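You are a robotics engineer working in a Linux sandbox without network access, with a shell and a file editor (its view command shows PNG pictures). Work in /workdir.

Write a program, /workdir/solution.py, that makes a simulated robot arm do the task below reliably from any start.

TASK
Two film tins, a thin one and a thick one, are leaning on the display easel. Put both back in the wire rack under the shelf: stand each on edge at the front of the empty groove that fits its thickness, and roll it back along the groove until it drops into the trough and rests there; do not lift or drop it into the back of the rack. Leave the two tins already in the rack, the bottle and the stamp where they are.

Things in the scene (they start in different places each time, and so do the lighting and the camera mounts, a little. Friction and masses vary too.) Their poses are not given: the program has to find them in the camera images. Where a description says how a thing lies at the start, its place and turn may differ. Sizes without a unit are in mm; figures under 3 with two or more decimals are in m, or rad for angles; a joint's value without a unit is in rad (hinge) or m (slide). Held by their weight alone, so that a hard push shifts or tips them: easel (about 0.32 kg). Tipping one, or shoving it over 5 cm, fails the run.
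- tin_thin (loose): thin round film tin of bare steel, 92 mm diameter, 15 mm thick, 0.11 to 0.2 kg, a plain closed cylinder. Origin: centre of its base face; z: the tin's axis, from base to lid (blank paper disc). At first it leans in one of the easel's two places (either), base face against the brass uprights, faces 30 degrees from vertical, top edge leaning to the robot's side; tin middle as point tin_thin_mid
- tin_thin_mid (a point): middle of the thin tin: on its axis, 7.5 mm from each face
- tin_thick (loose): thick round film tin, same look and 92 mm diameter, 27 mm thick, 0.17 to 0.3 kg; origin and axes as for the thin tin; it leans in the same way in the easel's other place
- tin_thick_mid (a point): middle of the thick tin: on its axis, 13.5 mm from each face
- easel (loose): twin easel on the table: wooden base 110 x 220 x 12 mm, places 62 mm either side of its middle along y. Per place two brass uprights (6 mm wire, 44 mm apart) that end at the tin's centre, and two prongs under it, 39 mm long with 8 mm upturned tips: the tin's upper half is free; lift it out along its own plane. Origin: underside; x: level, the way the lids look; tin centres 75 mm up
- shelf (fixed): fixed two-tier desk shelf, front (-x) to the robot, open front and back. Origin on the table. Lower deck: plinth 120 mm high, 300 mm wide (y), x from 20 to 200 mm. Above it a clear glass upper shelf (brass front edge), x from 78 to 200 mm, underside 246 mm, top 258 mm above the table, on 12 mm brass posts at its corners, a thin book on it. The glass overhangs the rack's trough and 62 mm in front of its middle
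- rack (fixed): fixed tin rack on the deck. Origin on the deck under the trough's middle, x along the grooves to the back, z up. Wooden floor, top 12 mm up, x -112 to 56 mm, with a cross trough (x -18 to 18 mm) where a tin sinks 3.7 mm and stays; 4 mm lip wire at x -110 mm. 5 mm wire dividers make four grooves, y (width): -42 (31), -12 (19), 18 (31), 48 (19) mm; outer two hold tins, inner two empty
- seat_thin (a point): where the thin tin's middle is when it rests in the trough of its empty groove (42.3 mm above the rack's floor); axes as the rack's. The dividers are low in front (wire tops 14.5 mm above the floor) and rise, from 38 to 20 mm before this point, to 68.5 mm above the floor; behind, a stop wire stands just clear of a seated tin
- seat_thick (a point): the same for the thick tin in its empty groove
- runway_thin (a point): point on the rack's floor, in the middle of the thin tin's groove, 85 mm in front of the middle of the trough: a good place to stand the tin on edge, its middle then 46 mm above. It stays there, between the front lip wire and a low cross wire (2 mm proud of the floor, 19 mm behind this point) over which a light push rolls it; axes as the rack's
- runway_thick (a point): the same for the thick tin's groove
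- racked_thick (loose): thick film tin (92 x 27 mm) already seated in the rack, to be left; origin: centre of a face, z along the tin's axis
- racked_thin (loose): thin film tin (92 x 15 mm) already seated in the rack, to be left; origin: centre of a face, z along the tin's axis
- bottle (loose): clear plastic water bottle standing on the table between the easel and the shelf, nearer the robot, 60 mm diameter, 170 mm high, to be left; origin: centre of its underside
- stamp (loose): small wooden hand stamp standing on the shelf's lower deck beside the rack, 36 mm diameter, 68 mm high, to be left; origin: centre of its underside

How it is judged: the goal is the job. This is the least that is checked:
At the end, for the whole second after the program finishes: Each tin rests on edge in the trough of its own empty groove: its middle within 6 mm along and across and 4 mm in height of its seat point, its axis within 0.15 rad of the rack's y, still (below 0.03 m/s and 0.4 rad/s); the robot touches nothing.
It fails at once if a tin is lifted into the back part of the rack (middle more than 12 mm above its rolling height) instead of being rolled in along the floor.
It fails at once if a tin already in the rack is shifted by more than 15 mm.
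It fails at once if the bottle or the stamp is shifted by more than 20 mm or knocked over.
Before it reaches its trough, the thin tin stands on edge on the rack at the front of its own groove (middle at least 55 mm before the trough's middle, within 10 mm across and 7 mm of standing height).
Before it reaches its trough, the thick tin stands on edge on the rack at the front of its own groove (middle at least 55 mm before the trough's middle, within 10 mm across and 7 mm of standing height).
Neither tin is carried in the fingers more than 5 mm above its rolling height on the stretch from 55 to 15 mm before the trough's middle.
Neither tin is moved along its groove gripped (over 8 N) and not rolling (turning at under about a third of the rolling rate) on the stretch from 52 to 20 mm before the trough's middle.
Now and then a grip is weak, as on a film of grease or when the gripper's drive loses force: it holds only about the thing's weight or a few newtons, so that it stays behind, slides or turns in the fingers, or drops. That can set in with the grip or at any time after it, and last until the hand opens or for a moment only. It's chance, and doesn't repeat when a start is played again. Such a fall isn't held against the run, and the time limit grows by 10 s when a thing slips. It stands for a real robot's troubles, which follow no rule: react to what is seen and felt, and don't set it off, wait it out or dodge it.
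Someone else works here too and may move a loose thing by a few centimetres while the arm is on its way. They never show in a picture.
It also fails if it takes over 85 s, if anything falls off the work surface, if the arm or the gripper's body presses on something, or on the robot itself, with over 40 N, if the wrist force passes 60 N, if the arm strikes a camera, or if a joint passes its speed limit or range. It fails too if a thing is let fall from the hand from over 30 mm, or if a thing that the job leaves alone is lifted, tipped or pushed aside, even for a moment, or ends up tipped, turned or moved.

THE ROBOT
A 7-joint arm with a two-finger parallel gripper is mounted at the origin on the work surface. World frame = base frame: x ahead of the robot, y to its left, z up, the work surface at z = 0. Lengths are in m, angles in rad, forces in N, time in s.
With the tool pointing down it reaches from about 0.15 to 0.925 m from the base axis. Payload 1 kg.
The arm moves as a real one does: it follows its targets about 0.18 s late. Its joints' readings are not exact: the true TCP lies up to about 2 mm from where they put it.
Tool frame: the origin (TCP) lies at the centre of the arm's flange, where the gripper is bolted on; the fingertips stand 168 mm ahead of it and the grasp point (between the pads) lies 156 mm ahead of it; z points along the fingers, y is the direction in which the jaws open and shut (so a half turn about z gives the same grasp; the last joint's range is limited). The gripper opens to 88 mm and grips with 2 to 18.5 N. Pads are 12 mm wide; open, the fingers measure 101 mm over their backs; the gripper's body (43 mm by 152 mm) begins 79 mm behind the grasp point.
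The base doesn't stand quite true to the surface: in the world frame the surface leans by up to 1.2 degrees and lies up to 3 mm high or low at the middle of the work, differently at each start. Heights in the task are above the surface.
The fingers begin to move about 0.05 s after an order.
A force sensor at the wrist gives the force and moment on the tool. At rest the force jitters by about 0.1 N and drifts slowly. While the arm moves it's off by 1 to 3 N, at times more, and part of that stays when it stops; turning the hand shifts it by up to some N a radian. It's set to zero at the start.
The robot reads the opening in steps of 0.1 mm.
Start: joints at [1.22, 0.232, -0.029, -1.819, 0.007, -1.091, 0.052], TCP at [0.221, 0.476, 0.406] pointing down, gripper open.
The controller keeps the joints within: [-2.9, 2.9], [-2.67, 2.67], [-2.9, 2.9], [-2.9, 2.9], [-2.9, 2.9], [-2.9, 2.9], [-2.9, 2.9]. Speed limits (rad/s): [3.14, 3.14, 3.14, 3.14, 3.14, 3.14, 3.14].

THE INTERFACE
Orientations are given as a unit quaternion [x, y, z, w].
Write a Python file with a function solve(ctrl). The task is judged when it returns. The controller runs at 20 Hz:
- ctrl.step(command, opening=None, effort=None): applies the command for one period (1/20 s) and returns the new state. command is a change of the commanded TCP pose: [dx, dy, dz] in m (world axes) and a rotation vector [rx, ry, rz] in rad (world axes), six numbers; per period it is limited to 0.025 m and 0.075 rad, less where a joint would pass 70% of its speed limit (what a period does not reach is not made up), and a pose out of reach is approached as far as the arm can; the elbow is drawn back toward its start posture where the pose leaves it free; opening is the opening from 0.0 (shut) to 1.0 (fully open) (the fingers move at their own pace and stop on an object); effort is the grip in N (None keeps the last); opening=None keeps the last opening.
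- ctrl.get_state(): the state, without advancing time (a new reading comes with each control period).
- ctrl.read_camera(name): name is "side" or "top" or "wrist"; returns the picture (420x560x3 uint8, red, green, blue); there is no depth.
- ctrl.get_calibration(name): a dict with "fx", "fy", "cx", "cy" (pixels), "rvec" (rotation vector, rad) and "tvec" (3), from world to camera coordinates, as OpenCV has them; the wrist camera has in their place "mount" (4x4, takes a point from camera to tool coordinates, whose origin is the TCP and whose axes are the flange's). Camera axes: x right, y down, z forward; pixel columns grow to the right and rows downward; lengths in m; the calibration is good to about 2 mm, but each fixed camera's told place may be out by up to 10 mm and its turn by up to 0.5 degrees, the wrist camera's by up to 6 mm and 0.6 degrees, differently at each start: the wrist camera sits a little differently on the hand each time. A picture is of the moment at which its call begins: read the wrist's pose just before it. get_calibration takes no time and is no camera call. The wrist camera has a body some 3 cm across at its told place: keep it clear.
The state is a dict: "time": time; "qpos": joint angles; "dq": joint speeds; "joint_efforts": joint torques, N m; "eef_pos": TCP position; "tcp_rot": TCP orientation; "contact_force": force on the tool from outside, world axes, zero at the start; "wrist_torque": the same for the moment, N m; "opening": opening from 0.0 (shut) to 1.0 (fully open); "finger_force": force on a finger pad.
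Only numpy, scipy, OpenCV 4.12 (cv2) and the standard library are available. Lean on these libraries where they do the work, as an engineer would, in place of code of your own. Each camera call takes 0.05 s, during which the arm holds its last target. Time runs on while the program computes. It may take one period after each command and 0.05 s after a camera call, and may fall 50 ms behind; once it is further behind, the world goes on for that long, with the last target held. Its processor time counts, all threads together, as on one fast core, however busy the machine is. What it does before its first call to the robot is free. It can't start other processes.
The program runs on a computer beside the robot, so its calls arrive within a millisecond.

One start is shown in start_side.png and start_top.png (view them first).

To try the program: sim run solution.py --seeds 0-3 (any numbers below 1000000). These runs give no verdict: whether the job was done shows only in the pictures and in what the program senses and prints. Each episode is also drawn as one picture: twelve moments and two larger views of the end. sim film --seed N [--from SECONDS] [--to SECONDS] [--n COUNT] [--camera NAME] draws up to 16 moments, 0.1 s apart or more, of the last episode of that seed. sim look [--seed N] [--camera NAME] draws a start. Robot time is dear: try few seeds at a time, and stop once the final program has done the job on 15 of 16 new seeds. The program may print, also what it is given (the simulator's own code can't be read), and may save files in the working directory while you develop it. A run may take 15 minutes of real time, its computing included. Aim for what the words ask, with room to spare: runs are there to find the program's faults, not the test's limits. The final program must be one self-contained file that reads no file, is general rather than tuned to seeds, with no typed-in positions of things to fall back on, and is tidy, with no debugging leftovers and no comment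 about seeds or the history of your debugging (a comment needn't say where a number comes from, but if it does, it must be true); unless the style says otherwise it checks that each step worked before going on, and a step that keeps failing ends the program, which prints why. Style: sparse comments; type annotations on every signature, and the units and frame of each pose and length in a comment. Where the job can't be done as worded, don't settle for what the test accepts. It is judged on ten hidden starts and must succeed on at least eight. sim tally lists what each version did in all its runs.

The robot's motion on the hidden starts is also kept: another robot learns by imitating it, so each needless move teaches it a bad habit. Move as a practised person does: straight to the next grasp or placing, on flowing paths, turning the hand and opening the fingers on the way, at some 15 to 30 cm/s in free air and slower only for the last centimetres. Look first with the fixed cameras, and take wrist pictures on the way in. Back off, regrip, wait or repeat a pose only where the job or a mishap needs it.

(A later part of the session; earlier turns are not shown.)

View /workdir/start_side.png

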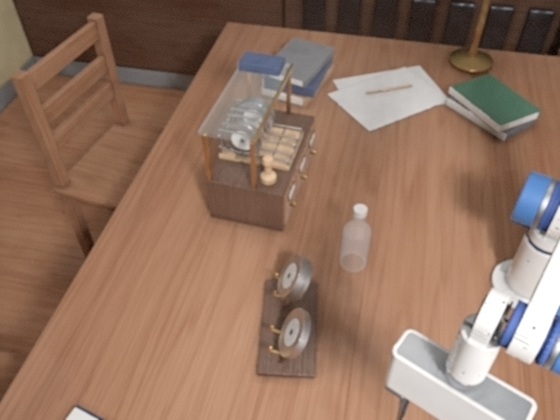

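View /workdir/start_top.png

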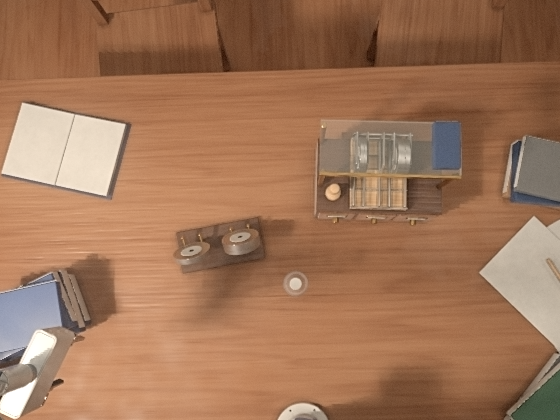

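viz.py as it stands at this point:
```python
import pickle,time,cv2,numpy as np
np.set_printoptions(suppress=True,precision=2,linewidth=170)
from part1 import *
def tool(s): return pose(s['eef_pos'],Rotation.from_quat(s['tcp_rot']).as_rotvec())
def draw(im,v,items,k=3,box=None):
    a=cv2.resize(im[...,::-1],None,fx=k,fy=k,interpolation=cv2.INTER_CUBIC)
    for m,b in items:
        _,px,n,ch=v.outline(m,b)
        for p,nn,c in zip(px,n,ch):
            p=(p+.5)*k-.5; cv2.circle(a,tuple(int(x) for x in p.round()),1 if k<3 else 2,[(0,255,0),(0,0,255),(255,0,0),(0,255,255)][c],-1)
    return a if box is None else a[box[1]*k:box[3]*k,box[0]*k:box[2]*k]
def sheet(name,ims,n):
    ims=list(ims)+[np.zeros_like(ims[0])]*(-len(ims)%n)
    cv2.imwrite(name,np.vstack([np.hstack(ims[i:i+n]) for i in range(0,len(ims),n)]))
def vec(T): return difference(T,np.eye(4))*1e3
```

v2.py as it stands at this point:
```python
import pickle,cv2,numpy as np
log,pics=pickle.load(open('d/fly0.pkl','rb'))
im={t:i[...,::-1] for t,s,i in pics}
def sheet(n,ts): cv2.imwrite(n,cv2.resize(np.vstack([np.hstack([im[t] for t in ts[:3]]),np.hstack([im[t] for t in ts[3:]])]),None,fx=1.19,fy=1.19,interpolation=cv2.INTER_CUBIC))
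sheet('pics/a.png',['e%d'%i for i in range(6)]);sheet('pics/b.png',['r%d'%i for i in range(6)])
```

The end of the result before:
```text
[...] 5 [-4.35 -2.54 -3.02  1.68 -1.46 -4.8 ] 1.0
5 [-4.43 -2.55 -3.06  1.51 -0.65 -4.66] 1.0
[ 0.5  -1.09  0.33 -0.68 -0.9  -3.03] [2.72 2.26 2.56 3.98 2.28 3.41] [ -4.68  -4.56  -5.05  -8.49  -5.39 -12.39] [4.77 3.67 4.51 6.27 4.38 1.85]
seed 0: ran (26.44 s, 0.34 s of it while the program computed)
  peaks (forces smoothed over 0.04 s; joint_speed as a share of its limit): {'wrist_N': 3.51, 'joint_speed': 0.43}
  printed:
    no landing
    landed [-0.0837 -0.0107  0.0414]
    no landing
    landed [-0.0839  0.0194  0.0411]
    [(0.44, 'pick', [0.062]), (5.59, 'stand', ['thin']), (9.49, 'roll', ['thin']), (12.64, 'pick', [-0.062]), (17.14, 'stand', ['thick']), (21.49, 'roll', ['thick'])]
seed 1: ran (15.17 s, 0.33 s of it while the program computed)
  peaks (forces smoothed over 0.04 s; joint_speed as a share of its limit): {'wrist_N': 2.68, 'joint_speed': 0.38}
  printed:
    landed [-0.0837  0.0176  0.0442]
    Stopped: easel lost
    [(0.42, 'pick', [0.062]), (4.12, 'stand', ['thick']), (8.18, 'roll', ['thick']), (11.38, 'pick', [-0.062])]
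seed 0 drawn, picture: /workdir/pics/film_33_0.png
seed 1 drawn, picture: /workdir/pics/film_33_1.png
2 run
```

```bash
cd /workdir; cat > an.py <<'E'
from viz import *
import sys
d=pickle.load(open(f'd/run{sys.argv[1]}.pkl','rb'));mode=sys.argv[2];t0,t1=map(float,sys.argv[3:5])
if 'l' in mode:
    for a,o,s in d['log']:
        if t0<=s['time']<=t1:
            rk=([e[3] for e in d['ev'] if e[0]>t0]+[d['rack']])[0];H=tool(s)@pose(.164*Z)
            print('%.2f'%s['time'],vec(H if 'w' in mode else inv(rk)@H)[:3].round(1),'F',s['contact_force'].round(1),'gap %.1f/%.1f ff %.1f'%(s['opening']*88,o*88,s['finger_force']))
if 'f' in mode:
    for i,n,P,sup,E,cam in d['fits']:
        s=d['pics'][i][1]
        if t0<=s['time']<=t1: print(i,'%.2f'%s['time'],n[:22],vec(P).round(1) if 'lambda' not in n else vec(inv(tool(s))@P)[:3].round(1),'%.2f'%sup)
if 'p' in mode:
    ims=[]
    for i,(n,s,im) in enumerate(d['pics']):
        if t0<=s['time']<=t1:
            F=[f for f in d['fits'] if f[0]==i];v=View(im,d['cal'][n],F[0][5] if F else np.eye(4))
            a=np.ascontiguousarray(draw(im,v,[((lambda e,f=f:f[4]),f[2]) for f in F],1));cv2.putText(a,'%.2f'%s['time'],(5,20),0,.7,(0,255,255),2);ims.append(a)
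    if len(ims)>9: ims=[ims[int(k)] for k in np.linspace(0,len(ims)-1,9)]
    sheet(sys.argv[5] if len(sys.argv)>5 else 'pics/a.png',ims,3)
E
python3 an.py 0 f 0 30; python3 an.py 0 lw 3.9 5;python3 an.py 0 l 8 12.5; python3 an.py 1 f 0 30; python3 an.py 0 p 7.4 13; python3 an.py 1 p 14 16 pics/b.png
```

View /workdir/pics/a.png

View /workdir/pics/b.png

```text
0 0.00 shelf_model [ 634.1  243.   132.2    0.3    0.3 -115.7] 0.79
0 0.00 bottle_model [382.3 -11.   -0.1   0.1   0.   -0. ] 1.00
0 0.00 easel_model.<locals>.e [ 514.3 -180.1   -0.1   -0.9    1.5  117.7] 0.67
0 0.00 easel_model.<locals>.e [ 513.9 -179.9   -0.1   -1.     0.9  102.3] 0.96
1 0.39 Arm.calibrate.<locals> [-521.2   -4.4  407.3] 1.00
5 3.09 easel_model.<locals>.e [ 510.2 -181.4   -1.9   -2.3    2.3  115.7] 0.75
5 3.09 easel_model.<locals>.e [ 510.4 -181.4   -2.4   -2.6    2.6  118. ] 0.71
6 3.39 easel_model.<locals>.e [ 510.2 -180.7   -3.8   -1.5    2.6  117.3] 0.79
7 3.64 easel_model.<locals>.e [ 510.  -181.2   -3.6   -1.2    3.8  117. ] 0.78
8 6.79 Job.look_at_rack.<loca [ -0.5  -0.4 167.8] 0.68
8 6.79 rack_model [ 625.4  240.2  137.2    2.2    0.4 -111.8] 0.96
9 7.09 Job.look_at_rack.<loca [ -4.   -0.4 160.9] 0.50
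9 7.09 rack_model [ 625.4  239.   138.9    2.     0.5 -113.5] 0.95
10 7.24 Job.look_at_rack.<loca [ -4.2  -0.  161.5] 0.50
10 7.24 rack_model [ 625.6  238.8  139.1    2.     0.4 -115.4] 0.92
11 7.54 Job.look_at_rack.<loca [ -0.5  -0.4 166.3] 0.73
11 7.54 rack_model [ 626.1  238.8  141.3    2.     0.5 -110.9] 0.80
12 7.69 Job.look_at_rack.<loca [ -1.1  -0.3 167.7] 0.68
12 7.69 rack_model [ 626.2  239.   141.7    2.2    0.5 -109.4] 0.88
13 7.99 Job.look_at_rack.<loca [ -1.2  -0.1 166.3] 0.55
13 7.99 rack_model [ 626.9  238.5  140.7    2.4    0.5 -112.2] 0.89
14 8.04 Job.look_at_rack.<loca [ -0.4  -0.1 166.7] 0.50
14 8.04 rack_model [ 626.9  238.5  140.4    2.6    0.5 -110.3] 0.87
19 14.34 easel_model.<locals>.e [ 508.2 -182.6   -3.2   -2.9    4.9  132.3] 0.88
19 14.34 easel_model.<locals>.e [ 508.2 -182.6   -3.3   -2.8    4.9  132. ] 0.87
20 14.64 easel_model.<locals>.e [ 507.5 -182.    -2.7   -2.3    5.1  131.5] 0.77
21 14.94 easel_model.<locals>.e [ 507.4 -180.7   -3.9   -0.9    4.4  130. ] 0.77
22 15.19 easel_model.<locals>.e [ 507.3 -180.5   -3.8    1.3    4.8  131.5] 0.76
23 18.64 Job.look_at_rack.<loca [  1.   -0.4 165.5] 0.91
23 18.64 rack_model [ 624.8  238.7  138.6    2.5    0.5 -112.4] 0.97
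24 18.94 Job.look_at_rack.<loca [  0.6  -0.3 163.2] 0.73
24 18.94 rack_model [ 625.3  238.9  139.     2.3    0.5 -113. ] 0.95
25 19.24 Job.look_at_rack.<loca [  0.2   0.1 164.7] 0.41
25 19.24 rack_model [ 625.8  238.8  139.2    2.4    0.5 -113.6] 0.87
26 19.54 Job.look_at_rack.<loca [ -0.1   0.4 165.5] 0.64
26 19.54 rack_model [ 626.7  238.9  140.5    2.     0.5 -109.9] 0.79
27 19.69 Job.look_at_rack.<loca [ -0.1   0.4 164.9] 0.55
27 19.69 rack_model [ 626.8  238.7  140.     1.9    0.5 -110. ] 0.83
28 19.99 Job.look_at_rack.<loca [  0.3  -0.2 161.7] 0.52
28 19.99 rack_model [ 627.2  238.2  138.8    1.8    0.4 -113.3] 0.84
29 20.04 Job.look_at_rack.<loca [  1.   -0.4 163.8] 0.55
29 20.04 rack_model [ 627.1  238.2  139.1    1.6    0.4 -113.5] 0.93
3.94 [ 463.9 -135.   125.5] F [ 0.5 -6.1 -0.7] gap 45.0/45.0 ff 0.0
3.99 [ 466.4 -133.8  120.6] F [ 0.6 -5.9  0.4] gap 45.0/45.0 ff 0.0
4.04 [ 468.9 -132.6  115.9] F [ 0.7 -6.5  0.4] gap 45.0/45.0 ff 0.0
4.09 [ 471.3 -131.4  111.4] F [ 0.9 -6.7  0.1] gap 45.0/45.0 ff 0.0
4.14 [ 473.7 -130.2  106.9] F [ 0.8 -7.2 -0.2] gap 45.0/45.0 ff 0.0
4.19 [ 476.  -129.   102.5] F [ 1.1 -7.1  0.1] gap 45.0/45.0 ff 0.0
4.24 [ 478.4 -127.8   98.1] F [ 1.  -6.9  0.4] gap 45.0/45.0 ff 0.0
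4.29 [ 480.7 -126.6   93.8] F [ 0.6 -6.4  0. ] gap 45.0/45.0 ff 0.0
4.34 [ 482.8 -125.5   89.6] F [ 0.5 -6.8 -0.5] gap 45.0/45.0 ff 0.0
4.39 [ 484.7 -124.4   85.8] F [ 0.4 -6.1 -0.2] gap 45.0/45.0 ff 0.0
4.44 [ 486.4 -123.4   82.6] F [ 1.  -6.6 -0.1] gap 45.0/45.0 ff 0.0
4.49 [ 487.6 -122.4   80. ] F [ 1.  -6.2 -0.2] gap 45.0/45.0 ff 0.0
4.54 [ 488.5 -121.7   78.2] F [ 1.  -6.2 -0.2] gap 45.0/0.0 ff 0.0
4.59 [ 489.  -121.3   77.1] F [ 1.  -6.5 -0.3] gap 40.9/0.0 ff 0.0
4.64 [ 489.4 -121.    76.4] F [ 0.9 -6.5 -0.1] gap 33.5/0.0 ff 0.0
4.69 [ 489.6 -120.8   75.7] F [ 0.6 -6.7  0.1] gap 24.7/0.0 ff 0.0
4.74 [ 489.8 -120.6   75.2] F [ 3.7 -7.1  5.4] gap 15.7/0.0 ff 3.8
4.79 [ 490.2 -120.6   75.4] F [-0.4 -6.3  2.6] gap 14.9/0.0 ff 18.5
4.84 [ 490.2 -120.5   75.4] F [-0.2 -6.3  3.4] gap 14.9/0.0 ff 18.5
4.89 [ 490.2 -120.5   75.4] F [ 0.6 -6.4  2. ] gap 14.9/0.0 ff 18.5
4.94 [ 490.1 -120.6   75.6] F [ 2.4 -6.5 -0.4] gap 14.9/0.0 ff 14.9
4.99 [ 489.5 -120.3   76.1] F [ 2.3 -6.5 -0.6] gap 14.9/0.0 ff 9.5
8.14 [-98.1  -8.4  70.8] F [ 2.2 -3.  -0.3] gap 14.9/0.0 ff 18.5
8.19 [-96.8  -8.3  69.7] F [ 2.4 -2.6 -0.1] gap 14.9/0.0 ff 18.5
8.24 [-95.6  -8.1  68.7] F [ 2.3 -2.8  0.1] gap 14.9/0.0 ff 18.5
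8.29 [-94.3  -8.1  67.5] F [ 2.6 -2.8 -0.1] gap 14.9/0.0 ff 18.5
8.34 [-93.   -8.4  66.2] F [ 2.2 -3.1  0.5] gap 14.9/0.0 ff 18.5
8.39 [-91.7  -8.7  64.5] F [ 2.3 -2.9  0.3] gap 14.9/0.0 ff 18.5
8.44 [-90.4  -9.   62.7] F [ 2.1 -3.  -0.1] gap 14.9/0.0 ff 18.5
8.49 [-89.1  -9.4  60.6] F [ 2.4 -2.7  0.1] gap 14.9/0.0 ff 18.5
8.54 [-87.8  -9.7  58.5] F [ 2.6 -2.7 -0.3] gap 14.9/0.0 ff 18.5
8.59 [-86.7  -9.8  56.4] F [ 2.5 -2.9 -0.6] gap 14.9/0.0 ff 18.5
8.64 [-85.9  -9.9  54.4] F [ 2.4 -3.4 -0.3] gap 14.9/0.0 ff 18.5
8.69 [-85.2 -10.   52.7] F [ 2.  -3.5  0.9] gap 14.9/0.0 ff 18.5
8.74 [-84.6 -10.7  51.2] F [ 2.7 -3.8  0.2] gap 14.9/0.0 ff 18.5
8.79 [-84.3 -10.8  49.8] F [ 2.7 -3.5 -0.2] gap 14.9/0.0 ff 18.5
8.84 [-84.2 -10.8  48.8] F [ 2.2 -3.5 -0.2] gap 14.9/0.0 ff 18.5
8.89 [-84.1 -10.8  47.8] F [ 2.2 -3.9 -0. ] gap 14.9/0.0 ff 18.5
8.94 [-83.9 -10.7  47.1] F [ 2.  -4.1 -0. ] gap 14.9/0.0 ff 18.5
8.99 [-83.9 -10.8  46.3] F [ 2.1 -4.3  0.4] gap 14.9/0.0 ff 18.5
9.04 [-83.8 -10.7  45.7] F [ 2.1 -4.4  0.2] gap 14.9/0.0 ff 18.5
9.09 [-83.7 -10.7  45. ] F [ 1.9 -4.6  0.3] gap 14.9/0.0 ff 18.5
9.14 [-83.7 -10.7  44.3] F [ 2.3 -4.4  0.3] gap 14.9/0.0 ff 18.5
9.19 [-83.8 -10.7  43.5] F [ 2.3 -4.8  0.2] gap 14.9/0.0 ff 18.5
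9.24 [-83.8 -10.7  42.8] F [ 2.2 -4.6  0.1] gap 14.9/0.0 ff 18.5
9.29 [-83.8 -10.7  42.1] F [ 2.4 -4.8  0.2] gap 14.9/0.0 ff 18.5
9.34 [-83.7 -10.7  41.4] F [ 2.5 -4.7  0.2] gap 14.9/0.0 ff 18.5
9.39 [-83.8 -10.7  40.6] F [ 2.1 -4.8  0.2] gap 14.9/35.0 ff 18.5
9.44 [-83.4  -9.1  40.8] F [ 2.2 -2.7  1.9] gap 18.9/35.0 ff 0.0
9.49 [-83.   -7.5  41.8] F [ 2.3 -2.7  1.7] gap 26.4/35.0 ff 0.0
9.54 [-82.6  -6.8  42.4] F [ 2.7 -2.8  1.4] gap 32.0/35.0 ff 0.0
9.59 [-82.6  -6.7  42.6] F [ 2.7 -2.9  1.8] gap 34.0/35.0 ff 0.0
9.64 [-82.9  -7.1  42.4] F [ 2.7 -3.3  1.6] gap 34.7/35.0 ff 0.0
9.69 [-83.5  -7.1  42.4] F [ 2.9 -3.1  1.8] gap 34.9/35.0 ff 0.0
9.74 [-85.7  -7.4  41.5] F [ 2.9 -2.9  1.7] gap 34.9/35.0 ff 0.0
9.79 [-89.8  -8.1  40.2] F [ 2.5 -2.6  1.7] gap 34.9/35.0 ff 0.0
9.84 [-95.3  -8.9  38.9] F [ 2.7 -2.6  2. ] gap 34.9/35.0 ff 0.0
9.89 [-101.9   -9.6   37.7] F [ 1.9 -2.9  1.5] gap 35.1/35.0 ff 0.0
9.94 [-109.2  -10.1   36.7] F [ 2.3 -2.3  1. ] gap 35.1/35.0 ff 0.0
9.99 [-116.7  -10.4   35.7] F [ 1.8 -1.8  1. ] gap 35.1/35.0 ff 0.0
10.04 [-124.2  -10.6   34.8] F [ 2.6 -2.1  1.3] gap 35.1/35.0 ff 0.0
10.09 [-131.6  -10.8   33.7] F [ 2.8 -2.7  1.7] gap 35.1/35.0 ff 0.0
10.14 [-138.2  -11.    32.8] F [ 2.6 -2.3  0.9] gap 35.1/35.0 ff 0.0
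10.19 [-143.8  -11.2   32.1] F [ 2.  -2.1  1.7] gap 35.1/35.0 ff 0.0
10.24 [-147.9  -11.4   31.6] F [ 1.6 -2.2  1.9] gap 35.1/35.0 ff 0.0
10.34 [-152.1  -11.7   31.1] F [ 2.3 -3.   1.5] gap 35.1/0.0 ff 0.0
10.39 [-152.9  -11.8   31. ] F [ 2.4 -2.7  1.4] gap 30.9/0.0 ff 0.0
10.44 [-153.4  -11.9   30.9] F [ 2.4 -2.5  1.6] gap 23.5/0.0 ff 0.0
10.49 [-153.7  -12.1   30.9] F [ 2.6 -2.8  1.5] gap 14.7/0.0 ff 0.0
10.54 [-153.9  -12.2   31. ] F [ 2.7 -2.8  1.7] gap 6.1/0.0 ff 0.0
10.59 [-154.2  -12.4   31. ] F [ 2.6 -2.7  1.7] gap 2.1/0.0 ff 0.0
10.64 [-154.3  -12.8   31. ] F [ 2.6 -3.1  1.7] gap 0.8/0.0 ff 0.0
10.69 [-154.2  -13.2   30.8] F [ 2.7 -2.9  1.9] gap 0.4/0.0 ff 0.0
10.74 [-153.4  -13.3   30.6] F [ 2.5 -3.1  1.8] gap 0.4/0.0 ff 0.0
10.79 [-151.6  -13.1   30.6] F [ 1.7 -3.4  1.8] gap 0.4/0.0 ff 0.0
10.84 [-149.2  -12.9   30.7] F [ 2.2 -3.1  1.3] gap 0.4/0.0 ff 0.0
10.89 [-146.4  -12.6   30.7] F [ 2.7 -3.1  1.6] gap 0.4/0.0 ff 0.0
10.94 [-143.4  -12.    30.6] F [ 2.6 -3.1  1.3] gap 0.4/0.0 ff 0.0
10.99 [-140.2  -11.7   30.6] F [ 2.4 -2.9  1.4] gap 0.4/0.0 ff 0.0
11.04 [-136.9  -11.6   30.6] F [ 2.6 -3.1  1.8] gap 0.4/0.0 ff 0.0
11.09 [-133.4  -11.6   30.5] F [ 2.5 -3.4  1.4] gap 0.4/0.0 ff 0.0
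11.14 [-130.   -11.7   30.4] F [ 1.6 -2.8  1.9] gap 0.4/0.0 ff 0.1
11.19 [-126.6  -11.8   30.3] F [ 1.1 -2.4  1.4] gap 0.4/0.0 ff 0.4
11.24 [-123.   -11.9   30.2] F [ 1.5 -2.5  1.7] gap 0.4/0.0 ff 0.3
11.29 [-119.4  -11.9   30.3] F [ 1.4 -3.1  1.8] gap 0.4/0.0 ff 0.2
11.34 [-115.6  -12.1   30.5] F [ 1.8 -2.6  1.6] gap 0.4/0.0 ff 0.1
11.39 [-111.9  -12.1   30.6] F [ 2.2 -2.9  1.6] gap 0.4/0.0 ff 0.1
11.44 [-108.3  -12.2   30.6] F [ 2.4 -3.3  0.8] gap 0.4/0.0 ff 0.0
11.49 [-104.7  -12.3   30.6] F [ 2.3 -2.6  0.7] gap 0.4/0.0 ff 0.0
11.54 [-101.1  -12.4   30.6] F [ 2.5 -3.2  1.1] gap 0.4/0.0 ff 0.0
11.59 [-97.6 -12.4  30.6] F [ 2.2 -2.6  1.8] gap 0.4/0.0 ff 0.0
11.64 [-94.1 -12.4  30.6] F [ 2.4 -3.2  2.4] gap 0.4/0.0 ff 0.0
11.69 [-90.6 -12.4  30.6] F [ 2.3 -3.4  2.1] gap 0.4/0.0 ff 0.0
11.74 [-87.1 -12.4  30.6] F [ 2.7 -3.8  1.7] gap 0.4/0.0 ff 0.0
11.79 [-83.7 -12.4  30.5] F [ 2.3 -3.   1.6] gap 0.4/0.0 ff 0.0
11.84 [-80.1 -12.4  30.6] F [ 2.2 -3.3  1.7] gap 0.4/0.0 ff 0.0
11.89 [-76.6 -12.4  30.6] F [ 2.7 -3.4  1.3] gap 0.4/0.0 ff 0.0
11.94 [-73.2 -12.4  30.6] F [ 3.  -3.   1.5] gap 0.4/0.0 ff 0.0
11.99 [-69.8 -12.4  30.6] F [ 2.5 -2.9  1.5] gap 0.4/0.0 ff 0.0
12.04 [-66.8 -12.3  30.6] F [ 2.4 -3.   1.3] gap 0.4/0.0 ff 0.0
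12.09 [-64.3 -12.4  30.5] F [ 2.9 -2.7  1.6] gap 0.4/0.0 ff 0.0
12.14 [-62.5 -12.5  30.5] F [ 2.7 -2.9  1.4] gap 0.4/0.0 ff 0.0
12.19 [-61.1 -12.9  30.5] F [ 2.6 -3.   1.5] gap 0.4/0.0 ff 0.0
12.24 [-60.2 -13.4  30.4] F [ 2.6 -2.7  1.5] gap 0.4/0.0 ff 0.0
12.34 [-60.7 -13.4  30.7] F [ 2.5 -2.6  1.6] gap 0.4/0.0 ff 0.0
12.39 [-61.8 -12.9  31.7] F [ 2.4 -2.6  1.2] gap 0.4/0.0 ff 0.0
12.44 [-64.6 -12.5  33.6] F [ 2.5 -2.4  1.7] gap 0.4/0.0 ff 0.0
12.49 [-69.8 -12.4  36.8] F [ 2.6 -1.9  1.2] gap 0.4/0.0 ff 0.0
0 0.00 shelf_model [ 654.2 -182.1  132.2   -0.6    0.6  101.2] 0.72
0 0.00 bottle_model [429.9  -8.7  -0.1   0.1   0.4  -0.4] 0.98
0 0.00 easel_model.<locals>.e [ 548.6  261.     0.    -0.5    2.2 -116.1] 0.84
0 0.00 easel_model.<locals>.e [ 546.9  257.2    0.1   -0.2   -0.5 -275.3] 0.55
1 0.38 Arm.calibrate.<locals> [-527.4   -0.7  406.7] 0.98
2 1.23 easel_model.<locals>.e [ 547.7  263.4    4.3   -0.7    3.  -104.6] 0.21
2 1.23 easel_model.<locals>.e [561.3 244.4  -4.5   1.    2.2 -88.5] 0.54
3 1.52 easel_model.<locals>.e [562.6 243.8  -5.3   1.2   3.4 -79.3] 0.41
3 1.52 easel_model.<locals>.e [562.9 243.8  -5.3   0.4   2.8 -82.6] 0.45
4 1.62 easel_model.<locals>.e [ 559.8  244.4   -3.8    0.4    3.9 -105.5] 0.55
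4 1.62 easel_model.<locals>.e [ 560.3  244.3   -4.2    0.3    3.5 -102.7] 0.51
5 1.93 easel_model.<locals>.e [ 557.9  244.8   -2.9   -0.4    7.9 -109.1] 0.65
6 2.17 easel_model.<locals>.e [ 557.4  244.6   -2.9   -0.6   10.6 -112.4] 0.64
7 5.53 Job.look_at_rack.<loca [  1.8  -0.2 165.3] 0.80
8 5.83 Job.look_at_rack.<loca [  1.8  -0.3 165.3] 0.80
8 5.83 rack_model [ 664.1 -197.8  131.8   -1.     0.6  116. ] 0.85
9 6.12 Job.look_at_rack.<loca [  2.1  -0.5 164.4] 0.80
9 6.12 rack_model [ 663.4 -197.6  132.    -1.2    0.7  115. ] 0.88
10 6.22 Job.look_at_rack.<loca [  2.1  -0.5 164.6] 0.85
10 6.22 rack_model [ 663.1 -197.6  132.5   -1.4    0.8  112.7] 0.92
11 6.53 Job.look_at_rack.<loca [  1.2  -0.5 163.2] 0.70
11 6.53 rack_model [ 663.2 -198.2  131.2   -1.4    0.8  110. ] 0.95
12 6.67 Job.look_at_rack.<loca [  1.7  -0.5 164.3] 0.65
12 6.67 rack_model [ 663.2 -198.4  131.4   -1.6    0.8  109.7] 0.88
13 6.97 Job.look_at_rack.<loca [  1.9  -0.4 165.5] 0.75
13 6.97 rack_model [ 663.2 -198.8  131.2   -1.6    0.8  109.3] 0.78
14 7.03 Job.look_at_rack.<loca [  1.8  -0.4 165.1] 0.80
14 7.03 rack_model [ 663.1 -198.9  130.9   -1.7    0.8  106.9] 0.84
18 12.53 easel_model.<locals>.e [ 552.9  244.8    0.4   -2.3    9.9 -110.3] 0.63
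18 12.53 easel_model.<locals>.e [551.5 243.   -0.6  -1.3  10.6 -87. ] 0.47
19 12.82 easel_model.<locals>.e [ 552.8  245.8    0.3   -2.    10.4 -100.5] 0.54
19 12.82 easel_model.<locals>.e [547.  252.7  -1.   -2.5  10.8  -7.7] 0.55
20 13.12 easel_model.<locals>.e [547.6 251.9  -0.9  -2.6  12.   -2.9] 0.38
20 13.12 easel_model.<locals>.e [554.  250.   -1.4  -2.5  12.9 -78. ] 0.50
21 13.43 easel_model.<locals>.e [548.  251.8  -1.2  -2.9  11.    2.6] 0.48
21 13.43 easel_model.<locals>.e [554.5 249.6  -1.7  -2.7  10.8 -65.5] 0.37
22 13.68 easel_model.<locals>.e [548.2 251.5  -1.6  -2.7  11.7  -1.6] 0.47
22 13.68 easel_model.<locals>.e [554.  248.5  -3.1  -3.2  11.4 -44.9] 0.34
Traceback (most recent call last):
  File "/workdir/an.py", line 20, in <module>
    sheet(sys.argv[5] if len(sys.argv)>5 else 'pics/a.png',ims,3)
    ~~~~~^^^^^^^^^^^^^^^^^^^^^^^^^^^^^^^^^^^^^^^^^^^^^^^^^^^^^^^^
  File "/workdir/viz.py", line 13, in sheet
    ims=list(ims)+[np.zeros_like(ims[0])]*(-len(ims)%n)
                                 ~~~^^^
IndexError: list index out of range
```

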